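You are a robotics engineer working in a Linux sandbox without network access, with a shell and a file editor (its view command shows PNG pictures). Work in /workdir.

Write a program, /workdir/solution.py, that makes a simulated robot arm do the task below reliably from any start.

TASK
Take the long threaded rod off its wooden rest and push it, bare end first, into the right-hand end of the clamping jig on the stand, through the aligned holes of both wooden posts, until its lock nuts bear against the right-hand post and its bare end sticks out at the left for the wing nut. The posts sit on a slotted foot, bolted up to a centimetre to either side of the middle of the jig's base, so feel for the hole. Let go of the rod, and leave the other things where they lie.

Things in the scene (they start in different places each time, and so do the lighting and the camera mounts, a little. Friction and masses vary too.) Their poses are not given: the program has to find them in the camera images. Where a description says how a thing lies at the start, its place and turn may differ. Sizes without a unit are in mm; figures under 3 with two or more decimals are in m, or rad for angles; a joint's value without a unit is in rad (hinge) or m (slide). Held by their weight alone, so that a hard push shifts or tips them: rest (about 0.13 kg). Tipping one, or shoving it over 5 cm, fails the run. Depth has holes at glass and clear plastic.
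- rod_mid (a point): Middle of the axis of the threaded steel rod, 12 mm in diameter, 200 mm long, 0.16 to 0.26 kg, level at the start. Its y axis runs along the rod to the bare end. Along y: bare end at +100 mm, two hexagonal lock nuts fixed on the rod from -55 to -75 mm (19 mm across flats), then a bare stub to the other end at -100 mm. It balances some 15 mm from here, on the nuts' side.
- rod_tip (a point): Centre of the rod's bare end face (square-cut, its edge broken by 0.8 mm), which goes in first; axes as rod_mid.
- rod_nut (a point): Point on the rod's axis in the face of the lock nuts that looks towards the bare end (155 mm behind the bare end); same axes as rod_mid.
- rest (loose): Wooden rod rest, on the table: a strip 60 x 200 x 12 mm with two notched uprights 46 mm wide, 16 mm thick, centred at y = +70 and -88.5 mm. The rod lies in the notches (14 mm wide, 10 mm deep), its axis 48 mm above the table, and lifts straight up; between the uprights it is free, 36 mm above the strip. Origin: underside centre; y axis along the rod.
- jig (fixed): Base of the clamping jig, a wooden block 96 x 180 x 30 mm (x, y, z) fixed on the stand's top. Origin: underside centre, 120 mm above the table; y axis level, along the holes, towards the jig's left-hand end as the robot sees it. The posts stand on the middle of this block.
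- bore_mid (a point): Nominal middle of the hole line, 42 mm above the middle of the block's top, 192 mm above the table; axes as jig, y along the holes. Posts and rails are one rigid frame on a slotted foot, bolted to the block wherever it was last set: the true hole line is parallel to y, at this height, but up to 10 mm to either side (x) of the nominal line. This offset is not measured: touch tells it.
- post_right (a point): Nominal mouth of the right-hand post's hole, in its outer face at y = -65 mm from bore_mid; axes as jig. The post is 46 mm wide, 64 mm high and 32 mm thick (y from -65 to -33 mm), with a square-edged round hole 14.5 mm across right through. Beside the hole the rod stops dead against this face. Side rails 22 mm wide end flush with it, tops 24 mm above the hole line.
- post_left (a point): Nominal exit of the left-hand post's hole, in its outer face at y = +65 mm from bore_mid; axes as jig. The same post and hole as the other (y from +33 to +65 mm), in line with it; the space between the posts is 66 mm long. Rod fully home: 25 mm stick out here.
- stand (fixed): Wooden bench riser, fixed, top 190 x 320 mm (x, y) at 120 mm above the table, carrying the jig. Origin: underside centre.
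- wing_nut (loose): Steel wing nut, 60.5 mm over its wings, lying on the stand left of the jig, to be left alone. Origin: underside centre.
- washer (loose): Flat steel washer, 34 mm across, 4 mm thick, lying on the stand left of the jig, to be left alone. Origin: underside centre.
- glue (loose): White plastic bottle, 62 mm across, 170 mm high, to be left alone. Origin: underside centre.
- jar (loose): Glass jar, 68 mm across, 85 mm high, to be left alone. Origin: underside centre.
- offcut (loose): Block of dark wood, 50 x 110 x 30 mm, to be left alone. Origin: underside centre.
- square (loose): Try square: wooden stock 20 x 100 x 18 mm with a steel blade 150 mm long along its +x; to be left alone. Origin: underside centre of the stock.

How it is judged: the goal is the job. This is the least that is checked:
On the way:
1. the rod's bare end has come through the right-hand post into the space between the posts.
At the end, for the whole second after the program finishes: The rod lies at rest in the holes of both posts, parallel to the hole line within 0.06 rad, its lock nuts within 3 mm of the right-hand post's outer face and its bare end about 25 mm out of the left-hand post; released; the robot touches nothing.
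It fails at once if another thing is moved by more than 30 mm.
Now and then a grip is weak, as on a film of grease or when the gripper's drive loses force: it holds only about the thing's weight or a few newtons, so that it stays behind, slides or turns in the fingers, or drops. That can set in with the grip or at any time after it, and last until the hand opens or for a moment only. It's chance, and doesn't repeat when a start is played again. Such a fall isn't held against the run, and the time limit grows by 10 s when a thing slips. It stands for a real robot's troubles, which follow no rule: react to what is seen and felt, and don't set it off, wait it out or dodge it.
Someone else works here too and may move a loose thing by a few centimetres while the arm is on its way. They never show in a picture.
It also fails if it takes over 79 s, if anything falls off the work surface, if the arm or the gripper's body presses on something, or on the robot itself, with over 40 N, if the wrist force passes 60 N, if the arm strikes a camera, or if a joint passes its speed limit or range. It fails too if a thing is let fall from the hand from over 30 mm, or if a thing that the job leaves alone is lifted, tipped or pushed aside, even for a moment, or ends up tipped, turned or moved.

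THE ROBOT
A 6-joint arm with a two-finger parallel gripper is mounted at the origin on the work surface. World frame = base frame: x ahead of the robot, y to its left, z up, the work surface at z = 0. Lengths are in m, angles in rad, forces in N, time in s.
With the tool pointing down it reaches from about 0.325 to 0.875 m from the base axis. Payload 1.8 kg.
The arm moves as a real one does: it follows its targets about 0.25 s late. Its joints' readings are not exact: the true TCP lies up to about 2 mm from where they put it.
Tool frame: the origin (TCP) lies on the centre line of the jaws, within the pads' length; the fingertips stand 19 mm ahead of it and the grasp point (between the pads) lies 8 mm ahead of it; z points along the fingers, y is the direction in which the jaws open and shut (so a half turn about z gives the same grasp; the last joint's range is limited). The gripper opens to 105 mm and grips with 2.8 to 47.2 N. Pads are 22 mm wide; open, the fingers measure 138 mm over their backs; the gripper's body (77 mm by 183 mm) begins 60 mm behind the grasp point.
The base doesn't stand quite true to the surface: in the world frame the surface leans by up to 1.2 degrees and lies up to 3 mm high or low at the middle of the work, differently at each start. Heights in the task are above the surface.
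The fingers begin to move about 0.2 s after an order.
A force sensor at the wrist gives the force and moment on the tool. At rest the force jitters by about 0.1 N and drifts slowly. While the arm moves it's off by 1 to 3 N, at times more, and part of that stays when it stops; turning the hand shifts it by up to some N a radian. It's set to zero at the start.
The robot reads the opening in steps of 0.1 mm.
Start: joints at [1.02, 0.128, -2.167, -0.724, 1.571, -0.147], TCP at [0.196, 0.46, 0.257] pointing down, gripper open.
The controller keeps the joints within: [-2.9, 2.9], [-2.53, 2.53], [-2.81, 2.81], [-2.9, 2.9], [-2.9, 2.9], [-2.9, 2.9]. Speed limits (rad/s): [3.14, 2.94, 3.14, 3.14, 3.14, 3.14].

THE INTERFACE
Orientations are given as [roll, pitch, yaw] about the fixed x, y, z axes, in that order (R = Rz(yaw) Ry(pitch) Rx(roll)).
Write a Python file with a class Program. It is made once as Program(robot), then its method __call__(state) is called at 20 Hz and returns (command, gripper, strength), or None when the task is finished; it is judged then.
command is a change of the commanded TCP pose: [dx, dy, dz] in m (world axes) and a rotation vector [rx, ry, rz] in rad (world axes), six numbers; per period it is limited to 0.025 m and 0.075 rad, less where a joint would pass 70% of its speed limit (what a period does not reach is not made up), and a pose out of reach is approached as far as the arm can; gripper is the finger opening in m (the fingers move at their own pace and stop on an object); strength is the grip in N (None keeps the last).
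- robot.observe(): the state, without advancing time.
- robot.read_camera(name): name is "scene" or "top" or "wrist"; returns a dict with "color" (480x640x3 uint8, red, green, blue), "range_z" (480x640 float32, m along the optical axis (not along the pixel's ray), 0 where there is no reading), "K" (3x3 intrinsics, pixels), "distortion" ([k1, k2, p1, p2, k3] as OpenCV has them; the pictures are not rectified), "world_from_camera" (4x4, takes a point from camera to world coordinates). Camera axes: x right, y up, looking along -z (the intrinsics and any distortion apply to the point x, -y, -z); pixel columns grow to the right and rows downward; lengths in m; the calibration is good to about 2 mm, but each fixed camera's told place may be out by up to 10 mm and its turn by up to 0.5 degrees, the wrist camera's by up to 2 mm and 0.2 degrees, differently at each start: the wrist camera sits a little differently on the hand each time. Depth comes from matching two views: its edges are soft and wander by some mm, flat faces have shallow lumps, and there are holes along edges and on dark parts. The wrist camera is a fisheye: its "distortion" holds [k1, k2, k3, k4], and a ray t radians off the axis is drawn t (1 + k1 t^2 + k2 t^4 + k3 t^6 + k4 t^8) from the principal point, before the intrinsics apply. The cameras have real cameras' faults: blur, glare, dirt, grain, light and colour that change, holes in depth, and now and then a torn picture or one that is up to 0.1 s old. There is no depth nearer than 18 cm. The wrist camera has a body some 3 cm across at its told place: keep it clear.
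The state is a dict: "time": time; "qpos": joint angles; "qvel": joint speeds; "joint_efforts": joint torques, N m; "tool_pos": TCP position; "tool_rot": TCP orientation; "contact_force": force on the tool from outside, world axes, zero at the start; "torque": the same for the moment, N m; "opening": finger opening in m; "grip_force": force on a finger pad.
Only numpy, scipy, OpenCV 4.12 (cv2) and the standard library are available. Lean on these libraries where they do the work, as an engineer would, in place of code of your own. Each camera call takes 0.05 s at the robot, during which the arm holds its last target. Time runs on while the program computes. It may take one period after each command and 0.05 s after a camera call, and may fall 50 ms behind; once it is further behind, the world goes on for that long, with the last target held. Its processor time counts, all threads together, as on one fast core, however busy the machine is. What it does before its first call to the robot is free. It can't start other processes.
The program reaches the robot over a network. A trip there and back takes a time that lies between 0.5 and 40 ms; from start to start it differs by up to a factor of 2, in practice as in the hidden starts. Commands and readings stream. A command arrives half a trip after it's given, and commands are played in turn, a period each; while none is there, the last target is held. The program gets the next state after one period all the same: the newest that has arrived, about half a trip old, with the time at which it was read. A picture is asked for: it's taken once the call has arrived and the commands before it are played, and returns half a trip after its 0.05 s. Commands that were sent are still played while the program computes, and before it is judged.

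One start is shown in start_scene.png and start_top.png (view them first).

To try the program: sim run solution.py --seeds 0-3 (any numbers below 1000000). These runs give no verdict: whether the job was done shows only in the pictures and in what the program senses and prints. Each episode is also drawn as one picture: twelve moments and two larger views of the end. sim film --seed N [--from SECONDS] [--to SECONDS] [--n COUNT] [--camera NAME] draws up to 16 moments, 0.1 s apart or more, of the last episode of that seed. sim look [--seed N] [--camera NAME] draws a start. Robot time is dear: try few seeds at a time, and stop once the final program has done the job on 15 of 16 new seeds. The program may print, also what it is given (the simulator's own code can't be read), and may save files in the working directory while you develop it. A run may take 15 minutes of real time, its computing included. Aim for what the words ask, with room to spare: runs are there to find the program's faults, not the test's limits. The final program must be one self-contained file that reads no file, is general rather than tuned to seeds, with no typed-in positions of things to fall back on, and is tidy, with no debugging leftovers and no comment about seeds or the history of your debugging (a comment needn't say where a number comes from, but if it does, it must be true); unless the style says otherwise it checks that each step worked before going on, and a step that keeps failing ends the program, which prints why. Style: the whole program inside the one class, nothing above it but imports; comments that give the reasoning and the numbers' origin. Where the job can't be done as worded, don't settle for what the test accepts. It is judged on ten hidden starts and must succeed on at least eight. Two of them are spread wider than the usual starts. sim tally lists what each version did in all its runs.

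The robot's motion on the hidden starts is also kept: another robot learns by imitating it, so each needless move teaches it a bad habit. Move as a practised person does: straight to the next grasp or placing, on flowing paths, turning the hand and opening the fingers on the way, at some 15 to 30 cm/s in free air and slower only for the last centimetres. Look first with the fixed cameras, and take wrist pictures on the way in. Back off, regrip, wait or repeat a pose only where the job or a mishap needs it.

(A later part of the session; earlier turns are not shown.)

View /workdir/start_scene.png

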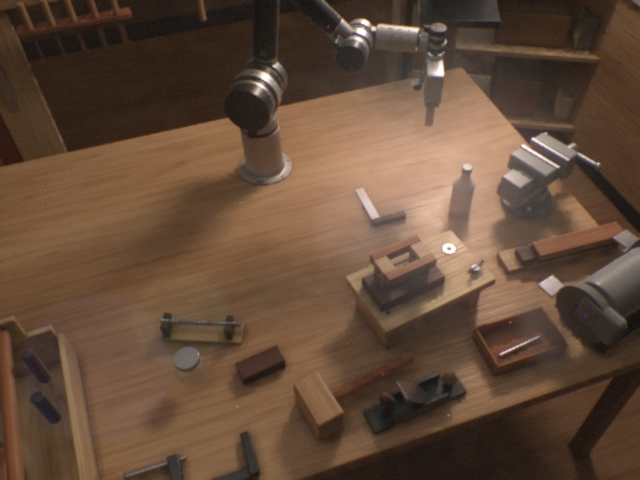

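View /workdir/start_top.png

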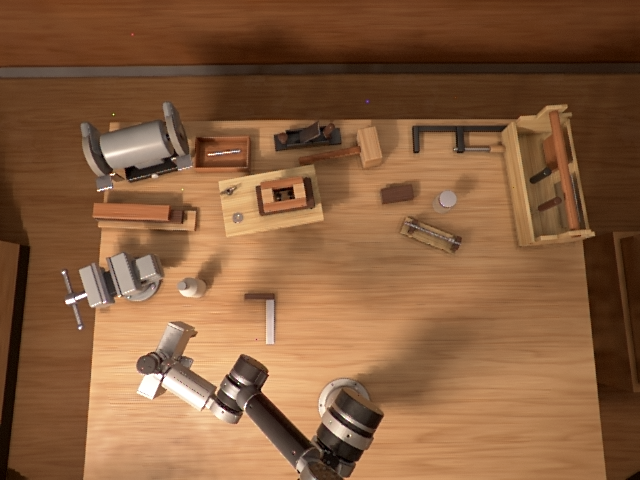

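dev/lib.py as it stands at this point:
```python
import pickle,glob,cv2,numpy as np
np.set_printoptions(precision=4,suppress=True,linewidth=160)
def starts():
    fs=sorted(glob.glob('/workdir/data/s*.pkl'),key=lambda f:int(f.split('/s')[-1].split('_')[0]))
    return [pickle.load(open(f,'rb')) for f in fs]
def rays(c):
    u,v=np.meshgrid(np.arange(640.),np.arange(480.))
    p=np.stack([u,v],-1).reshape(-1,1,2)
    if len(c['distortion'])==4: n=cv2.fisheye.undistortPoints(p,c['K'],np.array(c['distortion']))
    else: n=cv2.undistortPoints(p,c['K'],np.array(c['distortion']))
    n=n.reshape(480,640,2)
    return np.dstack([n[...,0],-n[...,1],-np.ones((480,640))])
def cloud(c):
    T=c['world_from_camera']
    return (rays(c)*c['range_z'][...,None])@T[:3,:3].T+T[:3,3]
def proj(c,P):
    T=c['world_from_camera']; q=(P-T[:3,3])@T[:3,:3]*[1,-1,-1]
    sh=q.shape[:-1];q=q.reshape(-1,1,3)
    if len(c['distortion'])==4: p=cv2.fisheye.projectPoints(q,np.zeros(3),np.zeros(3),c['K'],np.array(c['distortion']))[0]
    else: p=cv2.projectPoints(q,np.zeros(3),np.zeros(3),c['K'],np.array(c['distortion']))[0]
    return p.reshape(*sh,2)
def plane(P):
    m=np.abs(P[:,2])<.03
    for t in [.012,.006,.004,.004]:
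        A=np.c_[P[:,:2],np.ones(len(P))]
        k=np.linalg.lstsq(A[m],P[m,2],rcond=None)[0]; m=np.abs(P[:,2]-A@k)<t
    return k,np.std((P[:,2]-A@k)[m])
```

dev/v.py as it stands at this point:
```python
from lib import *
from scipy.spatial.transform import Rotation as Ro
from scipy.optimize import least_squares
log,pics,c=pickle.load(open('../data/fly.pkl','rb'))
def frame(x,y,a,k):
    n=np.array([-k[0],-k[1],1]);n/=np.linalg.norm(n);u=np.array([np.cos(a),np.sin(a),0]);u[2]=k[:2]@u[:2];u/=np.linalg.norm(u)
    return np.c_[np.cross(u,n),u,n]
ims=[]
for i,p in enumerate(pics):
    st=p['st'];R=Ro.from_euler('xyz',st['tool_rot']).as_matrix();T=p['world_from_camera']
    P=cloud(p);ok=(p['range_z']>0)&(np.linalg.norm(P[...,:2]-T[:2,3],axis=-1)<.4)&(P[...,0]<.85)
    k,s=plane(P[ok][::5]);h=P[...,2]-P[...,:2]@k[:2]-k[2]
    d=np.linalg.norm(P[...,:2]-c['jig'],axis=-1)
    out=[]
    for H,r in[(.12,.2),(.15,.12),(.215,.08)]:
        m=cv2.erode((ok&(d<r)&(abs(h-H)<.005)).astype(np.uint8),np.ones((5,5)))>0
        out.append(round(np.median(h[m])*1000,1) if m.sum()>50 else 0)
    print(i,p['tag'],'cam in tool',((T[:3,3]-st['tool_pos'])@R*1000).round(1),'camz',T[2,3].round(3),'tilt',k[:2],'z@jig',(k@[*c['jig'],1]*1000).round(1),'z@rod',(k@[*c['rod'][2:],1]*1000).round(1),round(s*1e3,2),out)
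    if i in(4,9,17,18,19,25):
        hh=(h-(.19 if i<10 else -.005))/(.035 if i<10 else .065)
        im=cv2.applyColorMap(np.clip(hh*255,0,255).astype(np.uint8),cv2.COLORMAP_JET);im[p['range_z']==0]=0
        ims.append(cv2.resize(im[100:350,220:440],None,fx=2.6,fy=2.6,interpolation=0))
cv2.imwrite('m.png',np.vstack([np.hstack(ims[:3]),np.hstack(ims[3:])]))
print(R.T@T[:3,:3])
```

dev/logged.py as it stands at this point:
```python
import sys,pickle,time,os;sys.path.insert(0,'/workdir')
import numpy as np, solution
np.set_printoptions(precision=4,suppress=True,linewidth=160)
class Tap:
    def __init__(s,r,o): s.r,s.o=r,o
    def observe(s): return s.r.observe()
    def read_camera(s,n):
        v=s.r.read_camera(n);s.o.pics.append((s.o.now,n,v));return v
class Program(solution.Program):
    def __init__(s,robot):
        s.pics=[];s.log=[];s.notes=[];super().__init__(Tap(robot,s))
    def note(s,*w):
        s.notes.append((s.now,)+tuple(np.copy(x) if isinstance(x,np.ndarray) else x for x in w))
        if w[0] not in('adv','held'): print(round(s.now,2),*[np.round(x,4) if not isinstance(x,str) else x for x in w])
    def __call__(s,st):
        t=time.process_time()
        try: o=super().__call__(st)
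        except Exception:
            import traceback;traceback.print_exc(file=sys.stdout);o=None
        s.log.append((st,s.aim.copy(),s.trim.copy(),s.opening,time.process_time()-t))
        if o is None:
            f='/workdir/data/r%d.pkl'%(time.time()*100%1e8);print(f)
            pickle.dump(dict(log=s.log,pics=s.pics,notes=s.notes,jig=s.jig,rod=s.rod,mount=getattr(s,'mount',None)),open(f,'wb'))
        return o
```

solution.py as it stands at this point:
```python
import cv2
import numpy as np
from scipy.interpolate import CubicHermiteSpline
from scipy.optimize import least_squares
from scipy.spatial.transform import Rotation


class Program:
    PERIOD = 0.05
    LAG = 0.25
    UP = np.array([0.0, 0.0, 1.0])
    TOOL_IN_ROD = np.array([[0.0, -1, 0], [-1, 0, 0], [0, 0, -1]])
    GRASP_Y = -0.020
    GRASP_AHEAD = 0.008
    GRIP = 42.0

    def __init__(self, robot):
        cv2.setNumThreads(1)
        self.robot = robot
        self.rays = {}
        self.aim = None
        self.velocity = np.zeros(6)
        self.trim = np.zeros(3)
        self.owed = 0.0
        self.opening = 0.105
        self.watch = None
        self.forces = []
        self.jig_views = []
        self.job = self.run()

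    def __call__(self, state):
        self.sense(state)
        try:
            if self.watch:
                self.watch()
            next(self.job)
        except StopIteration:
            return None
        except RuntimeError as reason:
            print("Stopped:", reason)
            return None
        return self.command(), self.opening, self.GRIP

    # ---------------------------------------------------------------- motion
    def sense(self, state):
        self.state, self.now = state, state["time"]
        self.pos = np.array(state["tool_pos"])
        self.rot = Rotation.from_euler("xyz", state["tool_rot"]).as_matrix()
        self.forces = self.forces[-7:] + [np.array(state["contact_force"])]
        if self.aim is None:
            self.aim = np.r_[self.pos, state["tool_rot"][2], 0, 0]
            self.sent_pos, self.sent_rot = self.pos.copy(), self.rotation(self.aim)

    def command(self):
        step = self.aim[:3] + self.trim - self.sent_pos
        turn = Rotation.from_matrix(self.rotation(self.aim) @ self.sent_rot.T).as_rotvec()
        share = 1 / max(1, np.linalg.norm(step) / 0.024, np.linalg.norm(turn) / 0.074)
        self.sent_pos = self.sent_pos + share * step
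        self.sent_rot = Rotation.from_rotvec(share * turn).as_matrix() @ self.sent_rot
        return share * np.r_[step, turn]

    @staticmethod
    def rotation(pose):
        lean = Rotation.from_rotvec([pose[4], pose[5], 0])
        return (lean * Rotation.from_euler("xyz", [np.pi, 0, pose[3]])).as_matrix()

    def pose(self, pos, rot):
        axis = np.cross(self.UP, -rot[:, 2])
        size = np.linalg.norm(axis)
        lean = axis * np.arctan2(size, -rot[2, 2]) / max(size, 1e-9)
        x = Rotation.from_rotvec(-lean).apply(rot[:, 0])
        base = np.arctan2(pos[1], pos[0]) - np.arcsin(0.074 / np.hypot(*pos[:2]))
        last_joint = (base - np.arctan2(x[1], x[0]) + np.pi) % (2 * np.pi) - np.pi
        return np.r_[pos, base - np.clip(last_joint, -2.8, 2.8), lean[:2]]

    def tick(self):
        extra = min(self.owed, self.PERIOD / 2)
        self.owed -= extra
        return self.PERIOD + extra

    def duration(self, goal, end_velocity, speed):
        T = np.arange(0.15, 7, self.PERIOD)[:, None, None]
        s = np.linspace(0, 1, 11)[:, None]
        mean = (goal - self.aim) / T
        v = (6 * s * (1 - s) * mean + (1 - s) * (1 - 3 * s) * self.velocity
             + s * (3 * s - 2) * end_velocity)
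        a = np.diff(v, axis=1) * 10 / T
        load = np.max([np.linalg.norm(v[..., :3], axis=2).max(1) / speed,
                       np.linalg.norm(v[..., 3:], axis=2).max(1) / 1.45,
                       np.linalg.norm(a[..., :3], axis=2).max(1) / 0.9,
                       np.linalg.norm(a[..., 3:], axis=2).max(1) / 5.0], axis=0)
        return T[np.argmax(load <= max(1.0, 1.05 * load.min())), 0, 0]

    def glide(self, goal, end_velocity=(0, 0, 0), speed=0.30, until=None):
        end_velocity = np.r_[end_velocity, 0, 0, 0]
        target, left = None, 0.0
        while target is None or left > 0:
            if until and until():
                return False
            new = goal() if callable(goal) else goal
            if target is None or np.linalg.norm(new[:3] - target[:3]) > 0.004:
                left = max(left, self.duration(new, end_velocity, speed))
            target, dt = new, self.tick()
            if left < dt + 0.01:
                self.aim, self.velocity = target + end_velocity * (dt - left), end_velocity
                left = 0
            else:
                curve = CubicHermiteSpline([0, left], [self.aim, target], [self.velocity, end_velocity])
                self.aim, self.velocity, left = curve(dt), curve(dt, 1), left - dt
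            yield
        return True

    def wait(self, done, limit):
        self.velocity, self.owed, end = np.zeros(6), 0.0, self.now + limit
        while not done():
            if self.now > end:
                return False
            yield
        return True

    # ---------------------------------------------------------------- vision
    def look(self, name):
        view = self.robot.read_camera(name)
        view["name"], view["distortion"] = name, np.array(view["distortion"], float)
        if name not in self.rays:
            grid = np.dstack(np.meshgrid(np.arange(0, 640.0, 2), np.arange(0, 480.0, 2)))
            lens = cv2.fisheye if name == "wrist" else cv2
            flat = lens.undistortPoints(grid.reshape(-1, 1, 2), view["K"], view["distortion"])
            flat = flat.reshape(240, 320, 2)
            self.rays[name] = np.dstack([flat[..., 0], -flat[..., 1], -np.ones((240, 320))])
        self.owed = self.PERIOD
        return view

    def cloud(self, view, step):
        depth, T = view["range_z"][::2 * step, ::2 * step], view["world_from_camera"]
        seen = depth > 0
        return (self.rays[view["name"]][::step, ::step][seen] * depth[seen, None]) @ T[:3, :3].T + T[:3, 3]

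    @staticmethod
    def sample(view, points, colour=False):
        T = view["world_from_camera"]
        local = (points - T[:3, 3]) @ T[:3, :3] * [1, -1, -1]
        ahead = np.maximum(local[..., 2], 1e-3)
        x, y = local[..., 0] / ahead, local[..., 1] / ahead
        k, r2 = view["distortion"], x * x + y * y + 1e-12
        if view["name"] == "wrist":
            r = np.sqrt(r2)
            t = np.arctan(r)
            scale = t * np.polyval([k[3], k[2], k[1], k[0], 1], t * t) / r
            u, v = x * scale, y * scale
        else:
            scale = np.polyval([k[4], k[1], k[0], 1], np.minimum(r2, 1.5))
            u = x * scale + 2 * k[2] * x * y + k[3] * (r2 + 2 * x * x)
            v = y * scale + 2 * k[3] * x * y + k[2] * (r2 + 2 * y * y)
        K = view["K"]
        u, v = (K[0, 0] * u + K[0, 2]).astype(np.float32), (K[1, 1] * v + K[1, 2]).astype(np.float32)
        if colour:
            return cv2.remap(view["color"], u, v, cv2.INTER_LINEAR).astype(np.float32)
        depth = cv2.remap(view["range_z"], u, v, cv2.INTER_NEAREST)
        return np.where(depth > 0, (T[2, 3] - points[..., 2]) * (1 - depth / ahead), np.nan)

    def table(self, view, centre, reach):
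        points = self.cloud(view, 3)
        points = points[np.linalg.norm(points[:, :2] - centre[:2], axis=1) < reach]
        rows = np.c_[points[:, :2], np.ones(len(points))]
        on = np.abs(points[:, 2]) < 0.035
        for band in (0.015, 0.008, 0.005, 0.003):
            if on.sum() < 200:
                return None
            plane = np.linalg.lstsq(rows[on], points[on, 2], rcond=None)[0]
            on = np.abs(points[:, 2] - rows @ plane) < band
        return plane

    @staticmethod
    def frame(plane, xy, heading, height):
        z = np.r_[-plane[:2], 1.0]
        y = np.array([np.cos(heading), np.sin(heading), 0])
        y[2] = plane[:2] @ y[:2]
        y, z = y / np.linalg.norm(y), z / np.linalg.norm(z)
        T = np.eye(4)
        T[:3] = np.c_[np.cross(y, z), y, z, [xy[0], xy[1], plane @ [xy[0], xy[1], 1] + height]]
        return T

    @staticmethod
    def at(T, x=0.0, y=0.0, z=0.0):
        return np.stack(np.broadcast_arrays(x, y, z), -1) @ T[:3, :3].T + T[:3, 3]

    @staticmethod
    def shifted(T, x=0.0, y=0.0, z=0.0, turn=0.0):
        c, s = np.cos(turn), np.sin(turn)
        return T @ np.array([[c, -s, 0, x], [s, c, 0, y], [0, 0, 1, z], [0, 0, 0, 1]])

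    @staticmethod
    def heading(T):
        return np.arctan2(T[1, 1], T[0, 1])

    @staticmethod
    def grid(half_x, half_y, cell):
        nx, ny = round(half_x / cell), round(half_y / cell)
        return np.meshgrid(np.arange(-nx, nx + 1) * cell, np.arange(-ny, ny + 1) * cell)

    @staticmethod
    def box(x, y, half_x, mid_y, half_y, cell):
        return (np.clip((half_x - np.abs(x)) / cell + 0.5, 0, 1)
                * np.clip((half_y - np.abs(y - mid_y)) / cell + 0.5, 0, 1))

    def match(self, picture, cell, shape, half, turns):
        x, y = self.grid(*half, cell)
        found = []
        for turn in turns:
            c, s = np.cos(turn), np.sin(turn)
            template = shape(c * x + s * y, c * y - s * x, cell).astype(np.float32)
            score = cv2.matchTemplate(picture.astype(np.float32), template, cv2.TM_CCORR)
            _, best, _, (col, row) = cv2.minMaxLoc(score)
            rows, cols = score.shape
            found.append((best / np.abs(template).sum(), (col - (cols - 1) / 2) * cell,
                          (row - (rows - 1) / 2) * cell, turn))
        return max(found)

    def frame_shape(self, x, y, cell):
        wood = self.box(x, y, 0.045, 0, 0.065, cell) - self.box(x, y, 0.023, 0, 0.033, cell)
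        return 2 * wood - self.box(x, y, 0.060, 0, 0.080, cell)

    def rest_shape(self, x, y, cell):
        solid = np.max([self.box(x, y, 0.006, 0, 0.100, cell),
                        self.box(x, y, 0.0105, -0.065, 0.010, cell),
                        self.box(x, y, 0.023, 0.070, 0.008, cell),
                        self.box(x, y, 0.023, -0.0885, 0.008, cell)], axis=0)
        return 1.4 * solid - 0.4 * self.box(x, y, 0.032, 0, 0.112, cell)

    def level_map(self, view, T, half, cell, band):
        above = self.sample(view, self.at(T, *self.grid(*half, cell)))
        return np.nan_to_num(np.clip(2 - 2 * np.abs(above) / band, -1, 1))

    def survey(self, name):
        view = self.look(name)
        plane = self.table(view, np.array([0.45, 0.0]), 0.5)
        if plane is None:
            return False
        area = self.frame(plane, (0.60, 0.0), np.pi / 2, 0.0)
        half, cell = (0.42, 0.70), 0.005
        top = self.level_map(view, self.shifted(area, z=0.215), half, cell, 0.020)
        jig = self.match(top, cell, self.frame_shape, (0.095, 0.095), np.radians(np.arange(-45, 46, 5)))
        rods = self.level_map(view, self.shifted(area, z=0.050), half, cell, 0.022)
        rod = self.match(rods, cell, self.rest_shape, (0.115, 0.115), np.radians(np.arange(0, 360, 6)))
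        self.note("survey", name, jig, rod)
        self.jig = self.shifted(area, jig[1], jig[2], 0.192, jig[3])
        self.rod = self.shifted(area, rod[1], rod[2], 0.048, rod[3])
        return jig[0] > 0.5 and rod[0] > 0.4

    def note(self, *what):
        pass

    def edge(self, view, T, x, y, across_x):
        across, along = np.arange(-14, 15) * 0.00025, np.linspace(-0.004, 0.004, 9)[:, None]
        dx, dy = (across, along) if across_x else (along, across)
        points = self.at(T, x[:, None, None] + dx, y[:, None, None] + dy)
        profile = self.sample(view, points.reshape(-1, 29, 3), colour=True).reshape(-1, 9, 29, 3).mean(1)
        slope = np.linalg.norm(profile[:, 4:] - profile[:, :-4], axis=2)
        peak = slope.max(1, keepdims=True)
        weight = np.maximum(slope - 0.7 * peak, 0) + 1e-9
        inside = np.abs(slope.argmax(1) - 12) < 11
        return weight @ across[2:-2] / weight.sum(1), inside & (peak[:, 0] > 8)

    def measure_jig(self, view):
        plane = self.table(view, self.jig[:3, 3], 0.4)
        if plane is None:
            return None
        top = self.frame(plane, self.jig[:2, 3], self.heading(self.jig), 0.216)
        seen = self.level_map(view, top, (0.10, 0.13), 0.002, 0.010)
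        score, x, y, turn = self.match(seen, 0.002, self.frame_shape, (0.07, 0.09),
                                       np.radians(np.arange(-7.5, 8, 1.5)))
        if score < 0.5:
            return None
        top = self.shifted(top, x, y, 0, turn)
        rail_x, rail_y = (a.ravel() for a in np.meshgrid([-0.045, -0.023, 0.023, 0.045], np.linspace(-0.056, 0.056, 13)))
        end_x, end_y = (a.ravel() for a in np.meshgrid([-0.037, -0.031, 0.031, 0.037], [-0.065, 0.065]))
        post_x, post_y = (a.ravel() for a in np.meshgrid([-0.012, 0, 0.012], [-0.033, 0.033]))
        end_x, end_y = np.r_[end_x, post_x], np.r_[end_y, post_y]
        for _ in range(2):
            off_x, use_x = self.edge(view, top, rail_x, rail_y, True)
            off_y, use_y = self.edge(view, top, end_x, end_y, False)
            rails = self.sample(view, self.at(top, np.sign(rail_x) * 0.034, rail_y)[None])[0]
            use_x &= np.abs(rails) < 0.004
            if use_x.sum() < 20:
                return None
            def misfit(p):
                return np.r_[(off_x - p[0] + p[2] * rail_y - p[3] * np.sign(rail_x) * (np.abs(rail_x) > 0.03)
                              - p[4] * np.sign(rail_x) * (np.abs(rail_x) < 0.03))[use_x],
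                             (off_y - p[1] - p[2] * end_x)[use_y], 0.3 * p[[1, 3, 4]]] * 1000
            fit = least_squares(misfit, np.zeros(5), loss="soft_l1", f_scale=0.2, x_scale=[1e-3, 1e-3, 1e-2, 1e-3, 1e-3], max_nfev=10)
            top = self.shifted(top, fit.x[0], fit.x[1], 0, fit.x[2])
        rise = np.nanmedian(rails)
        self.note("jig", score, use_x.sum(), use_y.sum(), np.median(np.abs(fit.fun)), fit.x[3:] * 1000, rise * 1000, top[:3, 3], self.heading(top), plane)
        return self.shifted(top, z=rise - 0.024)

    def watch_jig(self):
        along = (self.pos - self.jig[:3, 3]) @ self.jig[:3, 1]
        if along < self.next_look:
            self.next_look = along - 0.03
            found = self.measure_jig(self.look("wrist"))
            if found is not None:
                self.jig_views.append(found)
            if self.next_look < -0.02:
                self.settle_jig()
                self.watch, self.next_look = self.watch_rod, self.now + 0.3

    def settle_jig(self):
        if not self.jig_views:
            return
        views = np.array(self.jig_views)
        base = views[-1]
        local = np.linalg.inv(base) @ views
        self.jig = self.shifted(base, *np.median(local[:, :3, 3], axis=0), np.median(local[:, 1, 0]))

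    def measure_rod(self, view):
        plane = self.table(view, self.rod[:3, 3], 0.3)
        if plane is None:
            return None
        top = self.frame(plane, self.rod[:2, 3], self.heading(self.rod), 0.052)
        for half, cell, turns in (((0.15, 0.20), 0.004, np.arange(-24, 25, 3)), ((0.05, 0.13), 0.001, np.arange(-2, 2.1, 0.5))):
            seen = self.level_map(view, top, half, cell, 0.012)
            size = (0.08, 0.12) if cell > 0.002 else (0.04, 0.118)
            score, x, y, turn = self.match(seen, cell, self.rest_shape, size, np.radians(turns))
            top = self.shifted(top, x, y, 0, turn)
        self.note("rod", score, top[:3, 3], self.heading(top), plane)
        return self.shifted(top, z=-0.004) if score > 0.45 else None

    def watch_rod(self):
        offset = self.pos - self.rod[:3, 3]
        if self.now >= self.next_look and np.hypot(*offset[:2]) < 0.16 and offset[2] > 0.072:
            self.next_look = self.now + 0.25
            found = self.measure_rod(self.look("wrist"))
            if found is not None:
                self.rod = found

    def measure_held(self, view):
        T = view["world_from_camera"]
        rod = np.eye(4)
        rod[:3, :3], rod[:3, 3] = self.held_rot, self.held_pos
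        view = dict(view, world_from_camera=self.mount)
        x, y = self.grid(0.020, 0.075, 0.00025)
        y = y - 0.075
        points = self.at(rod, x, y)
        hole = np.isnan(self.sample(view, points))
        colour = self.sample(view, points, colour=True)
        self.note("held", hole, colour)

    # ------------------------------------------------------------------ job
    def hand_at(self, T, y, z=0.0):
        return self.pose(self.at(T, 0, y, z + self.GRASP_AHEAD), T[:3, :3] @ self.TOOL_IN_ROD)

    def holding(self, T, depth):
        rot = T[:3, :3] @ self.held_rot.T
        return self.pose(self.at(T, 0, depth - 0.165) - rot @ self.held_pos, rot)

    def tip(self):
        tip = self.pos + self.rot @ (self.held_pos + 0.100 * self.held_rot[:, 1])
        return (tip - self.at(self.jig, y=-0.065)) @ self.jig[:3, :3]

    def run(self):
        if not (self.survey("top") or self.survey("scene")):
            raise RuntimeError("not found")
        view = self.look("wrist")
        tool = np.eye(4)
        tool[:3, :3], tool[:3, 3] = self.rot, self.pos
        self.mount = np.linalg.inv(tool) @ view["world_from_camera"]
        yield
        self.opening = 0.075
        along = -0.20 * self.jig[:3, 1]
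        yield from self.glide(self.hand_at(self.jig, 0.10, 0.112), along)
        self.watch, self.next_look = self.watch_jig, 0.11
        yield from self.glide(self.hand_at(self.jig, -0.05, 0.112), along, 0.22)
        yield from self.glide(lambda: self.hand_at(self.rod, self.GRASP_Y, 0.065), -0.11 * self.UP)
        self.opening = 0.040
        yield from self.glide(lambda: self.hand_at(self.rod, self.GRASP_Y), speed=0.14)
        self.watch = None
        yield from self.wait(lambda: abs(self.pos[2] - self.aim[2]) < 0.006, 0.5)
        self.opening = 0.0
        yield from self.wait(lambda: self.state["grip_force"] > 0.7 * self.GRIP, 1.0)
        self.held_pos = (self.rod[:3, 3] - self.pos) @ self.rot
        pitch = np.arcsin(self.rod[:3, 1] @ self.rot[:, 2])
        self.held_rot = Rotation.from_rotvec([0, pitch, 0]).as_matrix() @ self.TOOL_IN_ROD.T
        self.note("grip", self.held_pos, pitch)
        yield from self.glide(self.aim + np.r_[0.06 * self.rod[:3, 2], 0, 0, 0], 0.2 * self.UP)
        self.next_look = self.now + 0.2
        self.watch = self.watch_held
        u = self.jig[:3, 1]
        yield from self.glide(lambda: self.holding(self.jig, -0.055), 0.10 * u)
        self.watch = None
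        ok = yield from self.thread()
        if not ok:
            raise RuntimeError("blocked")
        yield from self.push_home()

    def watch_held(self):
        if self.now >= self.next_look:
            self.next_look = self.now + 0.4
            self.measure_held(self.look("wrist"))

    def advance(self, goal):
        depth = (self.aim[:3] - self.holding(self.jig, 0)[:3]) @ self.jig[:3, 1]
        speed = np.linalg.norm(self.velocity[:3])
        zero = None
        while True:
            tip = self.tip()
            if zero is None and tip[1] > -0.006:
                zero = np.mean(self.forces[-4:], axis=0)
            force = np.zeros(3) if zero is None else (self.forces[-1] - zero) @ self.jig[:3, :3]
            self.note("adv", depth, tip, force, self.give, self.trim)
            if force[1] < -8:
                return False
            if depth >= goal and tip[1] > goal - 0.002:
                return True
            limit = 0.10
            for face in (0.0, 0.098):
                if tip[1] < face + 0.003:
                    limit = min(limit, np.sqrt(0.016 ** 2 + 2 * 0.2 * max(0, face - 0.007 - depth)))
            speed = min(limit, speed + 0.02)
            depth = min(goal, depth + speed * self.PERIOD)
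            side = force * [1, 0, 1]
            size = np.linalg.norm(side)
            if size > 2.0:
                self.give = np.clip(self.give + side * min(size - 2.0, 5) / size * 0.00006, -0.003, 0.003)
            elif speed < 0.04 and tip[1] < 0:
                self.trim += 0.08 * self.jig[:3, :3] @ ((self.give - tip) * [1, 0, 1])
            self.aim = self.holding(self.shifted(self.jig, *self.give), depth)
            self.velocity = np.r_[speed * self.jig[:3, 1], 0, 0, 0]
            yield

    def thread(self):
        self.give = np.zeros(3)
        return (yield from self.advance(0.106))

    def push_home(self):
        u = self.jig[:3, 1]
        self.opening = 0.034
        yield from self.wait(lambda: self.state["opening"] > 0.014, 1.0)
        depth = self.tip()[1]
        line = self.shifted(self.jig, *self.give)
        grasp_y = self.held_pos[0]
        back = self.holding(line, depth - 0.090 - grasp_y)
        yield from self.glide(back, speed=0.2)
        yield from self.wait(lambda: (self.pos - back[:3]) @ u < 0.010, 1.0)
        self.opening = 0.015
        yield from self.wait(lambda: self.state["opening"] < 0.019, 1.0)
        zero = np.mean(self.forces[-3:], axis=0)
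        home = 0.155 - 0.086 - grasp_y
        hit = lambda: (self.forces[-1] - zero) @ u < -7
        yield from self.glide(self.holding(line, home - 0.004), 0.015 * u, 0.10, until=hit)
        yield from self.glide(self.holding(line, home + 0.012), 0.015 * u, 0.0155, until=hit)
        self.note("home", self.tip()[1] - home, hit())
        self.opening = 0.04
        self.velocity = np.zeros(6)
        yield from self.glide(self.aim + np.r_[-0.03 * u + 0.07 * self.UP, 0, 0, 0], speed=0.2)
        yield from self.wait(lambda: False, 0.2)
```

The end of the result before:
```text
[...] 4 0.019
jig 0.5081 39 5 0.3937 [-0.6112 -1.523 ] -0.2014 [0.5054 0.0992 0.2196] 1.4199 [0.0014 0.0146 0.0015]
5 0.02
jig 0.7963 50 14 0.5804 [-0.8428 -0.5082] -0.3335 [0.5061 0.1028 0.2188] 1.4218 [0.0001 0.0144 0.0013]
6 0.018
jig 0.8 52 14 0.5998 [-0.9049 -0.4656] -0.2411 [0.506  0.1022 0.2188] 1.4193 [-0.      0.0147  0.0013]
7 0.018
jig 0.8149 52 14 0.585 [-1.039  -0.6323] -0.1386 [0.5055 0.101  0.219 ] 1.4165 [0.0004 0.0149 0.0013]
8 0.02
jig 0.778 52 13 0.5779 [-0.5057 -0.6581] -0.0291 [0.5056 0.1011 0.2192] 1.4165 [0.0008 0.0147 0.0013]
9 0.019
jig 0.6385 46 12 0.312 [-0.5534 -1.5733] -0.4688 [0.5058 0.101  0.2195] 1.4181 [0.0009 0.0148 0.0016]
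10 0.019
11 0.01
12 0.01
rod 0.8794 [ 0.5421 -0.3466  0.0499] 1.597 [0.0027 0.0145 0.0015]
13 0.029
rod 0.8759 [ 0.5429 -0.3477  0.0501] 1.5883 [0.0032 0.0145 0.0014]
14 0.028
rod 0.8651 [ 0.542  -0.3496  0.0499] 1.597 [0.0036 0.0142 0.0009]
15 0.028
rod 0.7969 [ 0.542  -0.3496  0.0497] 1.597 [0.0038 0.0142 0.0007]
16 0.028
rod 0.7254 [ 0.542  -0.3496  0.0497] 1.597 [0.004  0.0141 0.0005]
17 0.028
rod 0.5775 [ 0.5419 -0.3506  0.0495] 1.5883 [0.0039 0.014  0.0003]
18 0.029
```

```bash
cd /workdir/dev; cat > v.py <<'E'
from lib import *
import sys,time;sys.path.insert(0,'/workdir')
import solution
class R:
    def read_camera(s,n): return dict(s.d[n])
r=R();p=solution.Program(r)
log,pics,c=pickle.load(open('../data/fly.pkl','rb'))
r.d=starts()[0];p.survey('top');o=[]
for i in (4,7,10):
    r.d={'wrist':pics[i]};v=p.look('wrist');T=p.shifted(p.measure_jig(v),z=.024)
    x,y=p.grid(.06,.08,.0002);P=p.at(T,x,y);im=p.sample(v,P,True)[...,::-1].astype(np.uint8).copy()
    h=p.sample(v,P);hh=cv2.applyColorMap(np.clip(np.nan_to_num(h)*25000+170,0,255).astype(np.uint8),cv2.COLORMAP_JET);hh[np.isnan(h)]=0
    for a in (im,hh):
        for xx in(-45,-23,23,45): a[::6,300+xx*5]=(255,0,0) if a is im else 255
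        for yy in(-65,-33,33,65): a[400+yy*5,::6]=(255,0,0) if a is im else 255
    o.append(np.vstack([im,hh]))
cv2.imwrite('m.png',np.hstack(o))
E
python3 v.py
```

View /workdir/dev/m.png

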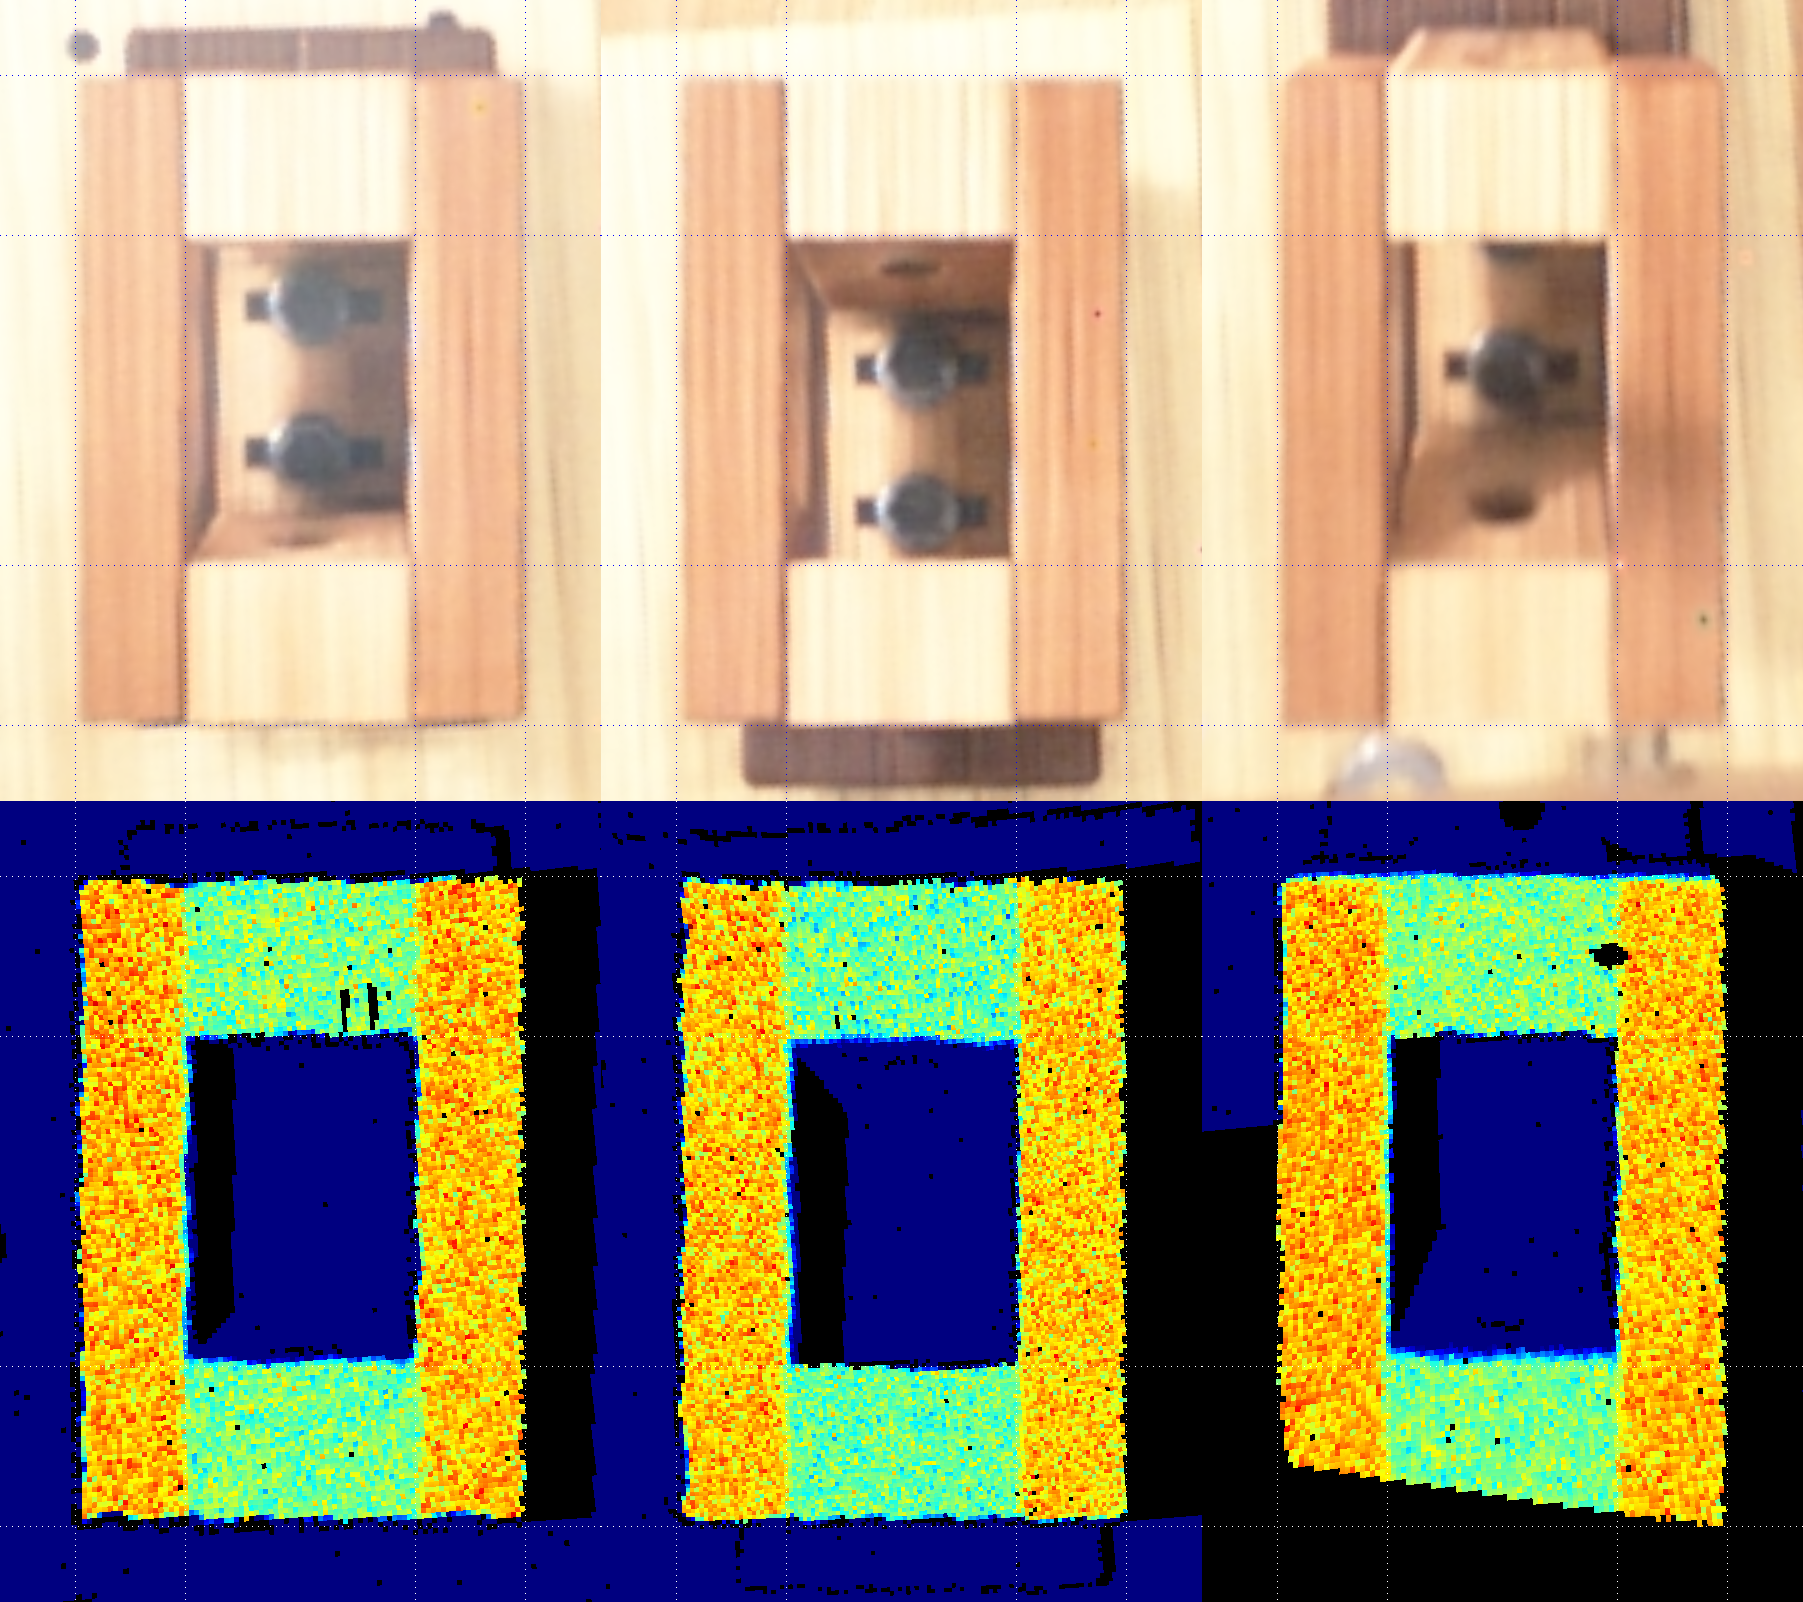

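```bash
cd /workdir; python3 - <<'E'
s=open('solution.py').read()
a=s.index("        rail_x, rail_y = (a.ravel()");b=s.index("        rise = np.nanmedian(rails)")
s=s[:a]+'''        lines = np.array([-0.045, -0.023, 0.023, 0.045])
        rail_x, rail_y = (a.ravel() for a in np.meshgrid(lines, np.linspace(-0.056, 0.056, 15)))
        keep = (np.abs(rail_x) > 0.03) | (np.abs(rail_y) > 0.038)
        rail_x, rail_y = rail_x[keep], rail_y[keep]
        line = np.searchsorted(lines, rail_x)
        post_x, post_y = (a.ravel() for a in np.meshgrid([-0.012, 0, 0.012], [-0.033, 0.033]))
        for _ in range(2):
            across, use = self.edge(view, top, rail_x, rail_y, True)
            along, _ = self.edge(view, top, post_x, post_y, False)
            rails = self.sample(view, self.at(top, np.sign(rail_x) * 0.034, rail_y)[None])[0]
            use &= np.abs(rails) < 0.004
            if use.sum() < 26 or len(set(line[use])) < 4:
                return None
            rows = np.c_[np.eye(4)[line], -rail_y][use]
            fit = least_squares(lambda p: rows @ p - across[use] * 1000, np.zeros(5), lambda p: rows.copy(),
                                loss="soft_l1", f_scale=0.2, x_scale="jac", max_nfev=20)
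            top = self.shifted(top, fit.x[:4].mean() / 1000, along.mean(), 0, fit.x[4] / 1000)
'''+s[b:]
s=s.replace('use_x.sum(), use_y.sum(), np.median(np.abs(fit.fun)), fit.x[3:] * 1000','use.sum(), np.median(np.abs(fit.fun)), fit.x[:4]')
s=s.replace('''        self.jig = self.shifted(area, jig[1], jig[2], 0.192, jig[3])
''','''        top = self.shifted(area, jig[1], jig[2], 0.215, jig[3])
        fine = self.match(self.level_map(view, top, (0.09, 0.10), 0.002, 0.020), 0.002, self.frame_shape,
                          (0.08, 0.09), np.radians(np.arange(-9, 10, 1.5)))
        self.note("fine", fine, jig[3] + fine[3] + np.pi / 2)
        self.jig = self.shifted(top, fine[1], fine[2], -0.023, fine[3])
''').replace("np.arange(-7.5, 8, 1.5)","np.arange(-10.5, 11, 1.5)")
open('solution.py','w').write(s)
E
cd dev; OMP_NUM_THREADS=1 python3 off.py | grep -E "fine|jig"; cd ..; sim run dev/logged.py --seeds 0-1 --film
```

```text
fine [ 0.8935  0.     -0.002   0.0262] 1.4224
fine [ 0.6366  0.002   0.     -0.0262] 1.3701
fine [ 0.8562  0.     -0.002   0.0524] 1.2741
fine [ 0.6725  0.      0.     -0.0262] 1.2828
fine [ 0.8452 -0.002   0.     -0.0785] 1.4923
fine [ 0.6422  0.      0.002  -0.0524] 1.5184
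fine [ 0.8778  0.     -0.002   0.0262] 1.7715
fine [ 0.6523 -0.004  -0.002   0.0262] 1.7715
fine [ 0.8262 -0.002   0.      0.0262] 1.3352
fine [ 0.5967  0.      0.002  -0.0785] 1.3177
fine [ 0.8673  0.002   0.     -0.0262] 1.4573
fine [ 0.659   0.002   0.002  -0.0524] 1.5184
fine [ 0.869   0.     -0.002  -0.0262] 1.3701
fine [0.5907 0.     0.     0.0524] 1.3614
fine [ 0.8349  0.     -0.002  -0.0524] 1.5184
fine [ 0.6358 -0.002  -0.002  -0.0262] 1.5446
fine [ 0.8763  0.     -0.002   0.0262] 1.6842
fine [0.6933 0.     0.     0.1047] 1.6755
fine [ 0.8519  0.002   0.     -0.0524] 1.5184
fine [ 0.6966  0.      0.     -0.0262] 1.4573
fine [ 0.8765  0.002   0.002  -0.0262] 1.8064
fine [0.6887 0.002  0.002  0.0524] 1.7977
fine [ 0.874   0.002  -0.002  -0.0262] 1.2828
fine [ 0.6528  0.004  -0.002   0.1047] 1.3265
fine [ 0.8935  0.     -0.002   0.0262] 1.4224
jig 0.8254 42 0.117 [ 1.4043  0.2198 -1.5345 -0.0339] -0.2397 [0.5057 0.1014 0.2192] 1.4166 [0.0004 0.0148 0.0015]
jig 0.8238 42 0.1341 [ 1.1343  0.2274 -1.4366 -0.0546] -0.279 [0.5057 0.1016 0.2192] 1.419 [0.0004 0.0148 0.0014]
jig 0.5078 29 0.1064 [ 1.1912  0.0701 -1.4916 -0.1937] -0.128 [0.5053 0.1004 0.2196] 1.4211 [0.0014 0.0145 0.0015]
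jig 0.7997 42 0.1582 [ 1.2768  0.2373 -1.1393 -0.3137] -0.2046 [0.506  0.1025 0.2188] 1.4193 [0.0001 0.0144 0.0013]
jig 0.7982 39 0.1411 [ 1.3871  0.3263 -1.2653 -0.2568] -0.0556 [0.5059 0.1021 0.2188] 1.4187 [0.     0.0147 0.0013]
jig 0.8075 41 0.1113 [ 1.3043  0.2499 -1.3122 -0.2103] -0.4343 [0.5057 0.1014 0.219 ] 1.4185 [0.0004 0.0149 0.0013]
jig 0.7802 42 0.0821 [ 1.1825  0.2434 -1.3942 -0.068 ] -0.2931 [0.5056 0.101  0.2192] 1.4178 [0.0008 0.0148 0.0013]
jig 0.6388 40 0.0837 [ 1.0596  0.261  -1.4488 -0.1535] -0.1235 [0.5055 0.1011 0.2195] 1.4181 [0.0009 0.0148 0.0016]
seed 0: ran (16.66 s)
  peaks (forces smoothed over 0.04 s; joint_speed as a share of its limit): {'wrist_N': 21.26, 'joint_speed': 0.36}
  printed:
    0.0 survey top [ 0.9167 -0.09    0.105  -0.1745] [ 0.8103 -0.055  -0.345   0.    ]
    0.0 fine [ 0.8935  0.     -0.002   0.0262] 1.4224
    3.38 jig 0.8057 42 0.1395 [ 1.3602  0.1768 -1.0982 -0.2807] -0.0104 [0.5057 0.1013 0.2189] 1.4185 [0.0001 0.015  0.0013]
    3.54 jig 0.822 42 0.1515 [ 1.1928  0.1531 -1.1014 -0.3515] -0.1228 [0.5057 0.1011 0.2191] 1.4202 [0.     0.0149 0.0016]
    3.76 jig 0.7672 40 0.0953 [ 1.2705  0.4687 -1.4168 -0.193 ] 0.0592 [0.5056 0.101  0.2194] 1.4174 [0.0008 0.0154 0.0014]
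    3.93 jig 0.7008 34 0.0726 [ 1.1559  0.1376 -1.18   -0.0828] -0.2215 [0.5057 0.1011 0.2195] 1.4188 [0.0007 0.0153 0.0016]
    5.15 rod 0.8693 [ 0.543  -0.3487  0.0497] 1.597 [0.0035 0.0149 0.001 ]
    5.42 rod 0.872 [ 0.543  -0.3497  0.0497] 1.597 [0.0036 0.0143 0.0007]
    5.68 rod 0.8583 [ 0.542  -0.3496  0.0497] 1.5883 [0.0036 0.0144 0.0008]
    5.95 rod 0.8185 [ 0.542  -0.3496  0.0497] 1.597 [0.0039 0.0144 0.0006]
    6.22 rod 0.6669 [ 0.5421 -0.3505  0.0496] 1.597 [0.004  0.0146 0.0006]
    7.28 grip [-0.0198  0.0007  0.0098] -0.0009
    Traceback (most recent call last):
    numpy._core._exceptions._UFuncOutputCastingError: Cannot cast ufunc 'multiply' output from dtype('float64') to dtype('bool') with casting rule 'same_kind'
    
    During handling of the above exception, another exception occurred:
    
    Traceback (most recent call last):
      File "/workdir/dev/logged.py", line 17, in __call__
        try: o=super().__call__(st)
               ~~~~~~~~~~~~~~~~^^^^
      File "/workdir/solution.py", line 36, in __call__
        next(self.job)
        ~~~~^^^^^^^^^^
      File "/workdir/solution.py", line 398, in run
        yield from self.push_home()
      File "/workdir/solution.py", line 456, in push_home
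        self.note("home", self.tip()[1] - home, hit())
        ~~~~~~~~~^^^^^^^^^^^^^^^^^^^^^^^^^^^^^^^^^^^^^
      File "/workdir/dev/logged.py", line 14, in note
        if w[0] not in('adv','held'): print(round(s.now,2),*[np.round(x,4) if not isinstance(x,str) else x for x in w])
                                                             ~~~~~~~~^^^^^
    numpy._core._exceptions._UFuncOutputCastingError: Cannot cast ufunc 'multiply' output from dtype('float64') to dtype('bool') with casting rule 'same_kind'
    /workdir/data/r21842160.pkl
seed 1: ran (11.42 s)
  peaks (forces smoothed over 0.04 s; joint_speed as a share of its limit): {'wrist_N': 14.63, 'joint_speed': 0.34}
  printed:
    0.0 survey top [ 0.9177 -0.105   0.09    0.1745] [ 0.8268 -0.035  -0.35    0.    ]
    0.0 fine [ 0.8778  0.     -0.002   0.0262] 1.7715
    3.04 jig 0.7973 42 0.0671 [ 0.6717  0.3604 -0.457  -0.5577] -0.4009 [0.5112 0.0762 0.2163] 1.752 [-0.0181  0.0034  0.0093]
    3.22 jig 0.8089 42 0.0553 [ 0.6896  0.318  -0.4423 -0.5563] -1.0305 [0.5111 0.0757 0.2166] 1.7512 [-0.0177  0.0031  0.0094]
    3.44 jig 0.7861 42 0.0554 [ 0.7133  0.3824 -0.612  -0.4864] -0.7762 [0.5112 0.0751 0.2168] 1.7516 [-0.0171  0.0032  0.0093]
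    3.62 jig 0.7237 38 0.0563 [ 0.6461  0.2038 -0.4741 -0.4627] -0.8824 [0.5113 0.0746 0.2168] 1.7512 [-0.0171  0.0029  0.0093]
    4.86 rod 0.865 [ 0.5769 -0.3683  0.0512] 1.5795 [-0.0152  0.003   0.009 ]
    5.13 rod 0.873 [ 0.5769 -0.3693  0.0513] 1.5795 [-0.0147  0.0028  0.0088]
    5.41 rod 0.8663 [ 0.5768 -0.3693  0.0512] 1.5795 [-0.0147  0.0026  0.0086]
    5.69 rod 0.8235 [ 0.5768 -0.3702  0.0511] 1.5795 [-0.0143  0.0023  0.0083]
    5.97 rod 0.655 [ 0.5767 -0.3702  0.0511] 1.5708 [-0.0141  0.0025  0.0082]
    7.05 grip [-0.0206  0.0014  0.0107] -0.0026
    Stopped: blocked
    /workdir/data/r21841513.pkl
seed 0 drawn, picture: /workdir/pics/film_15_0.png
seed 1 drawn, picture: /workdir/pics/film_15_1.png
2 run
```

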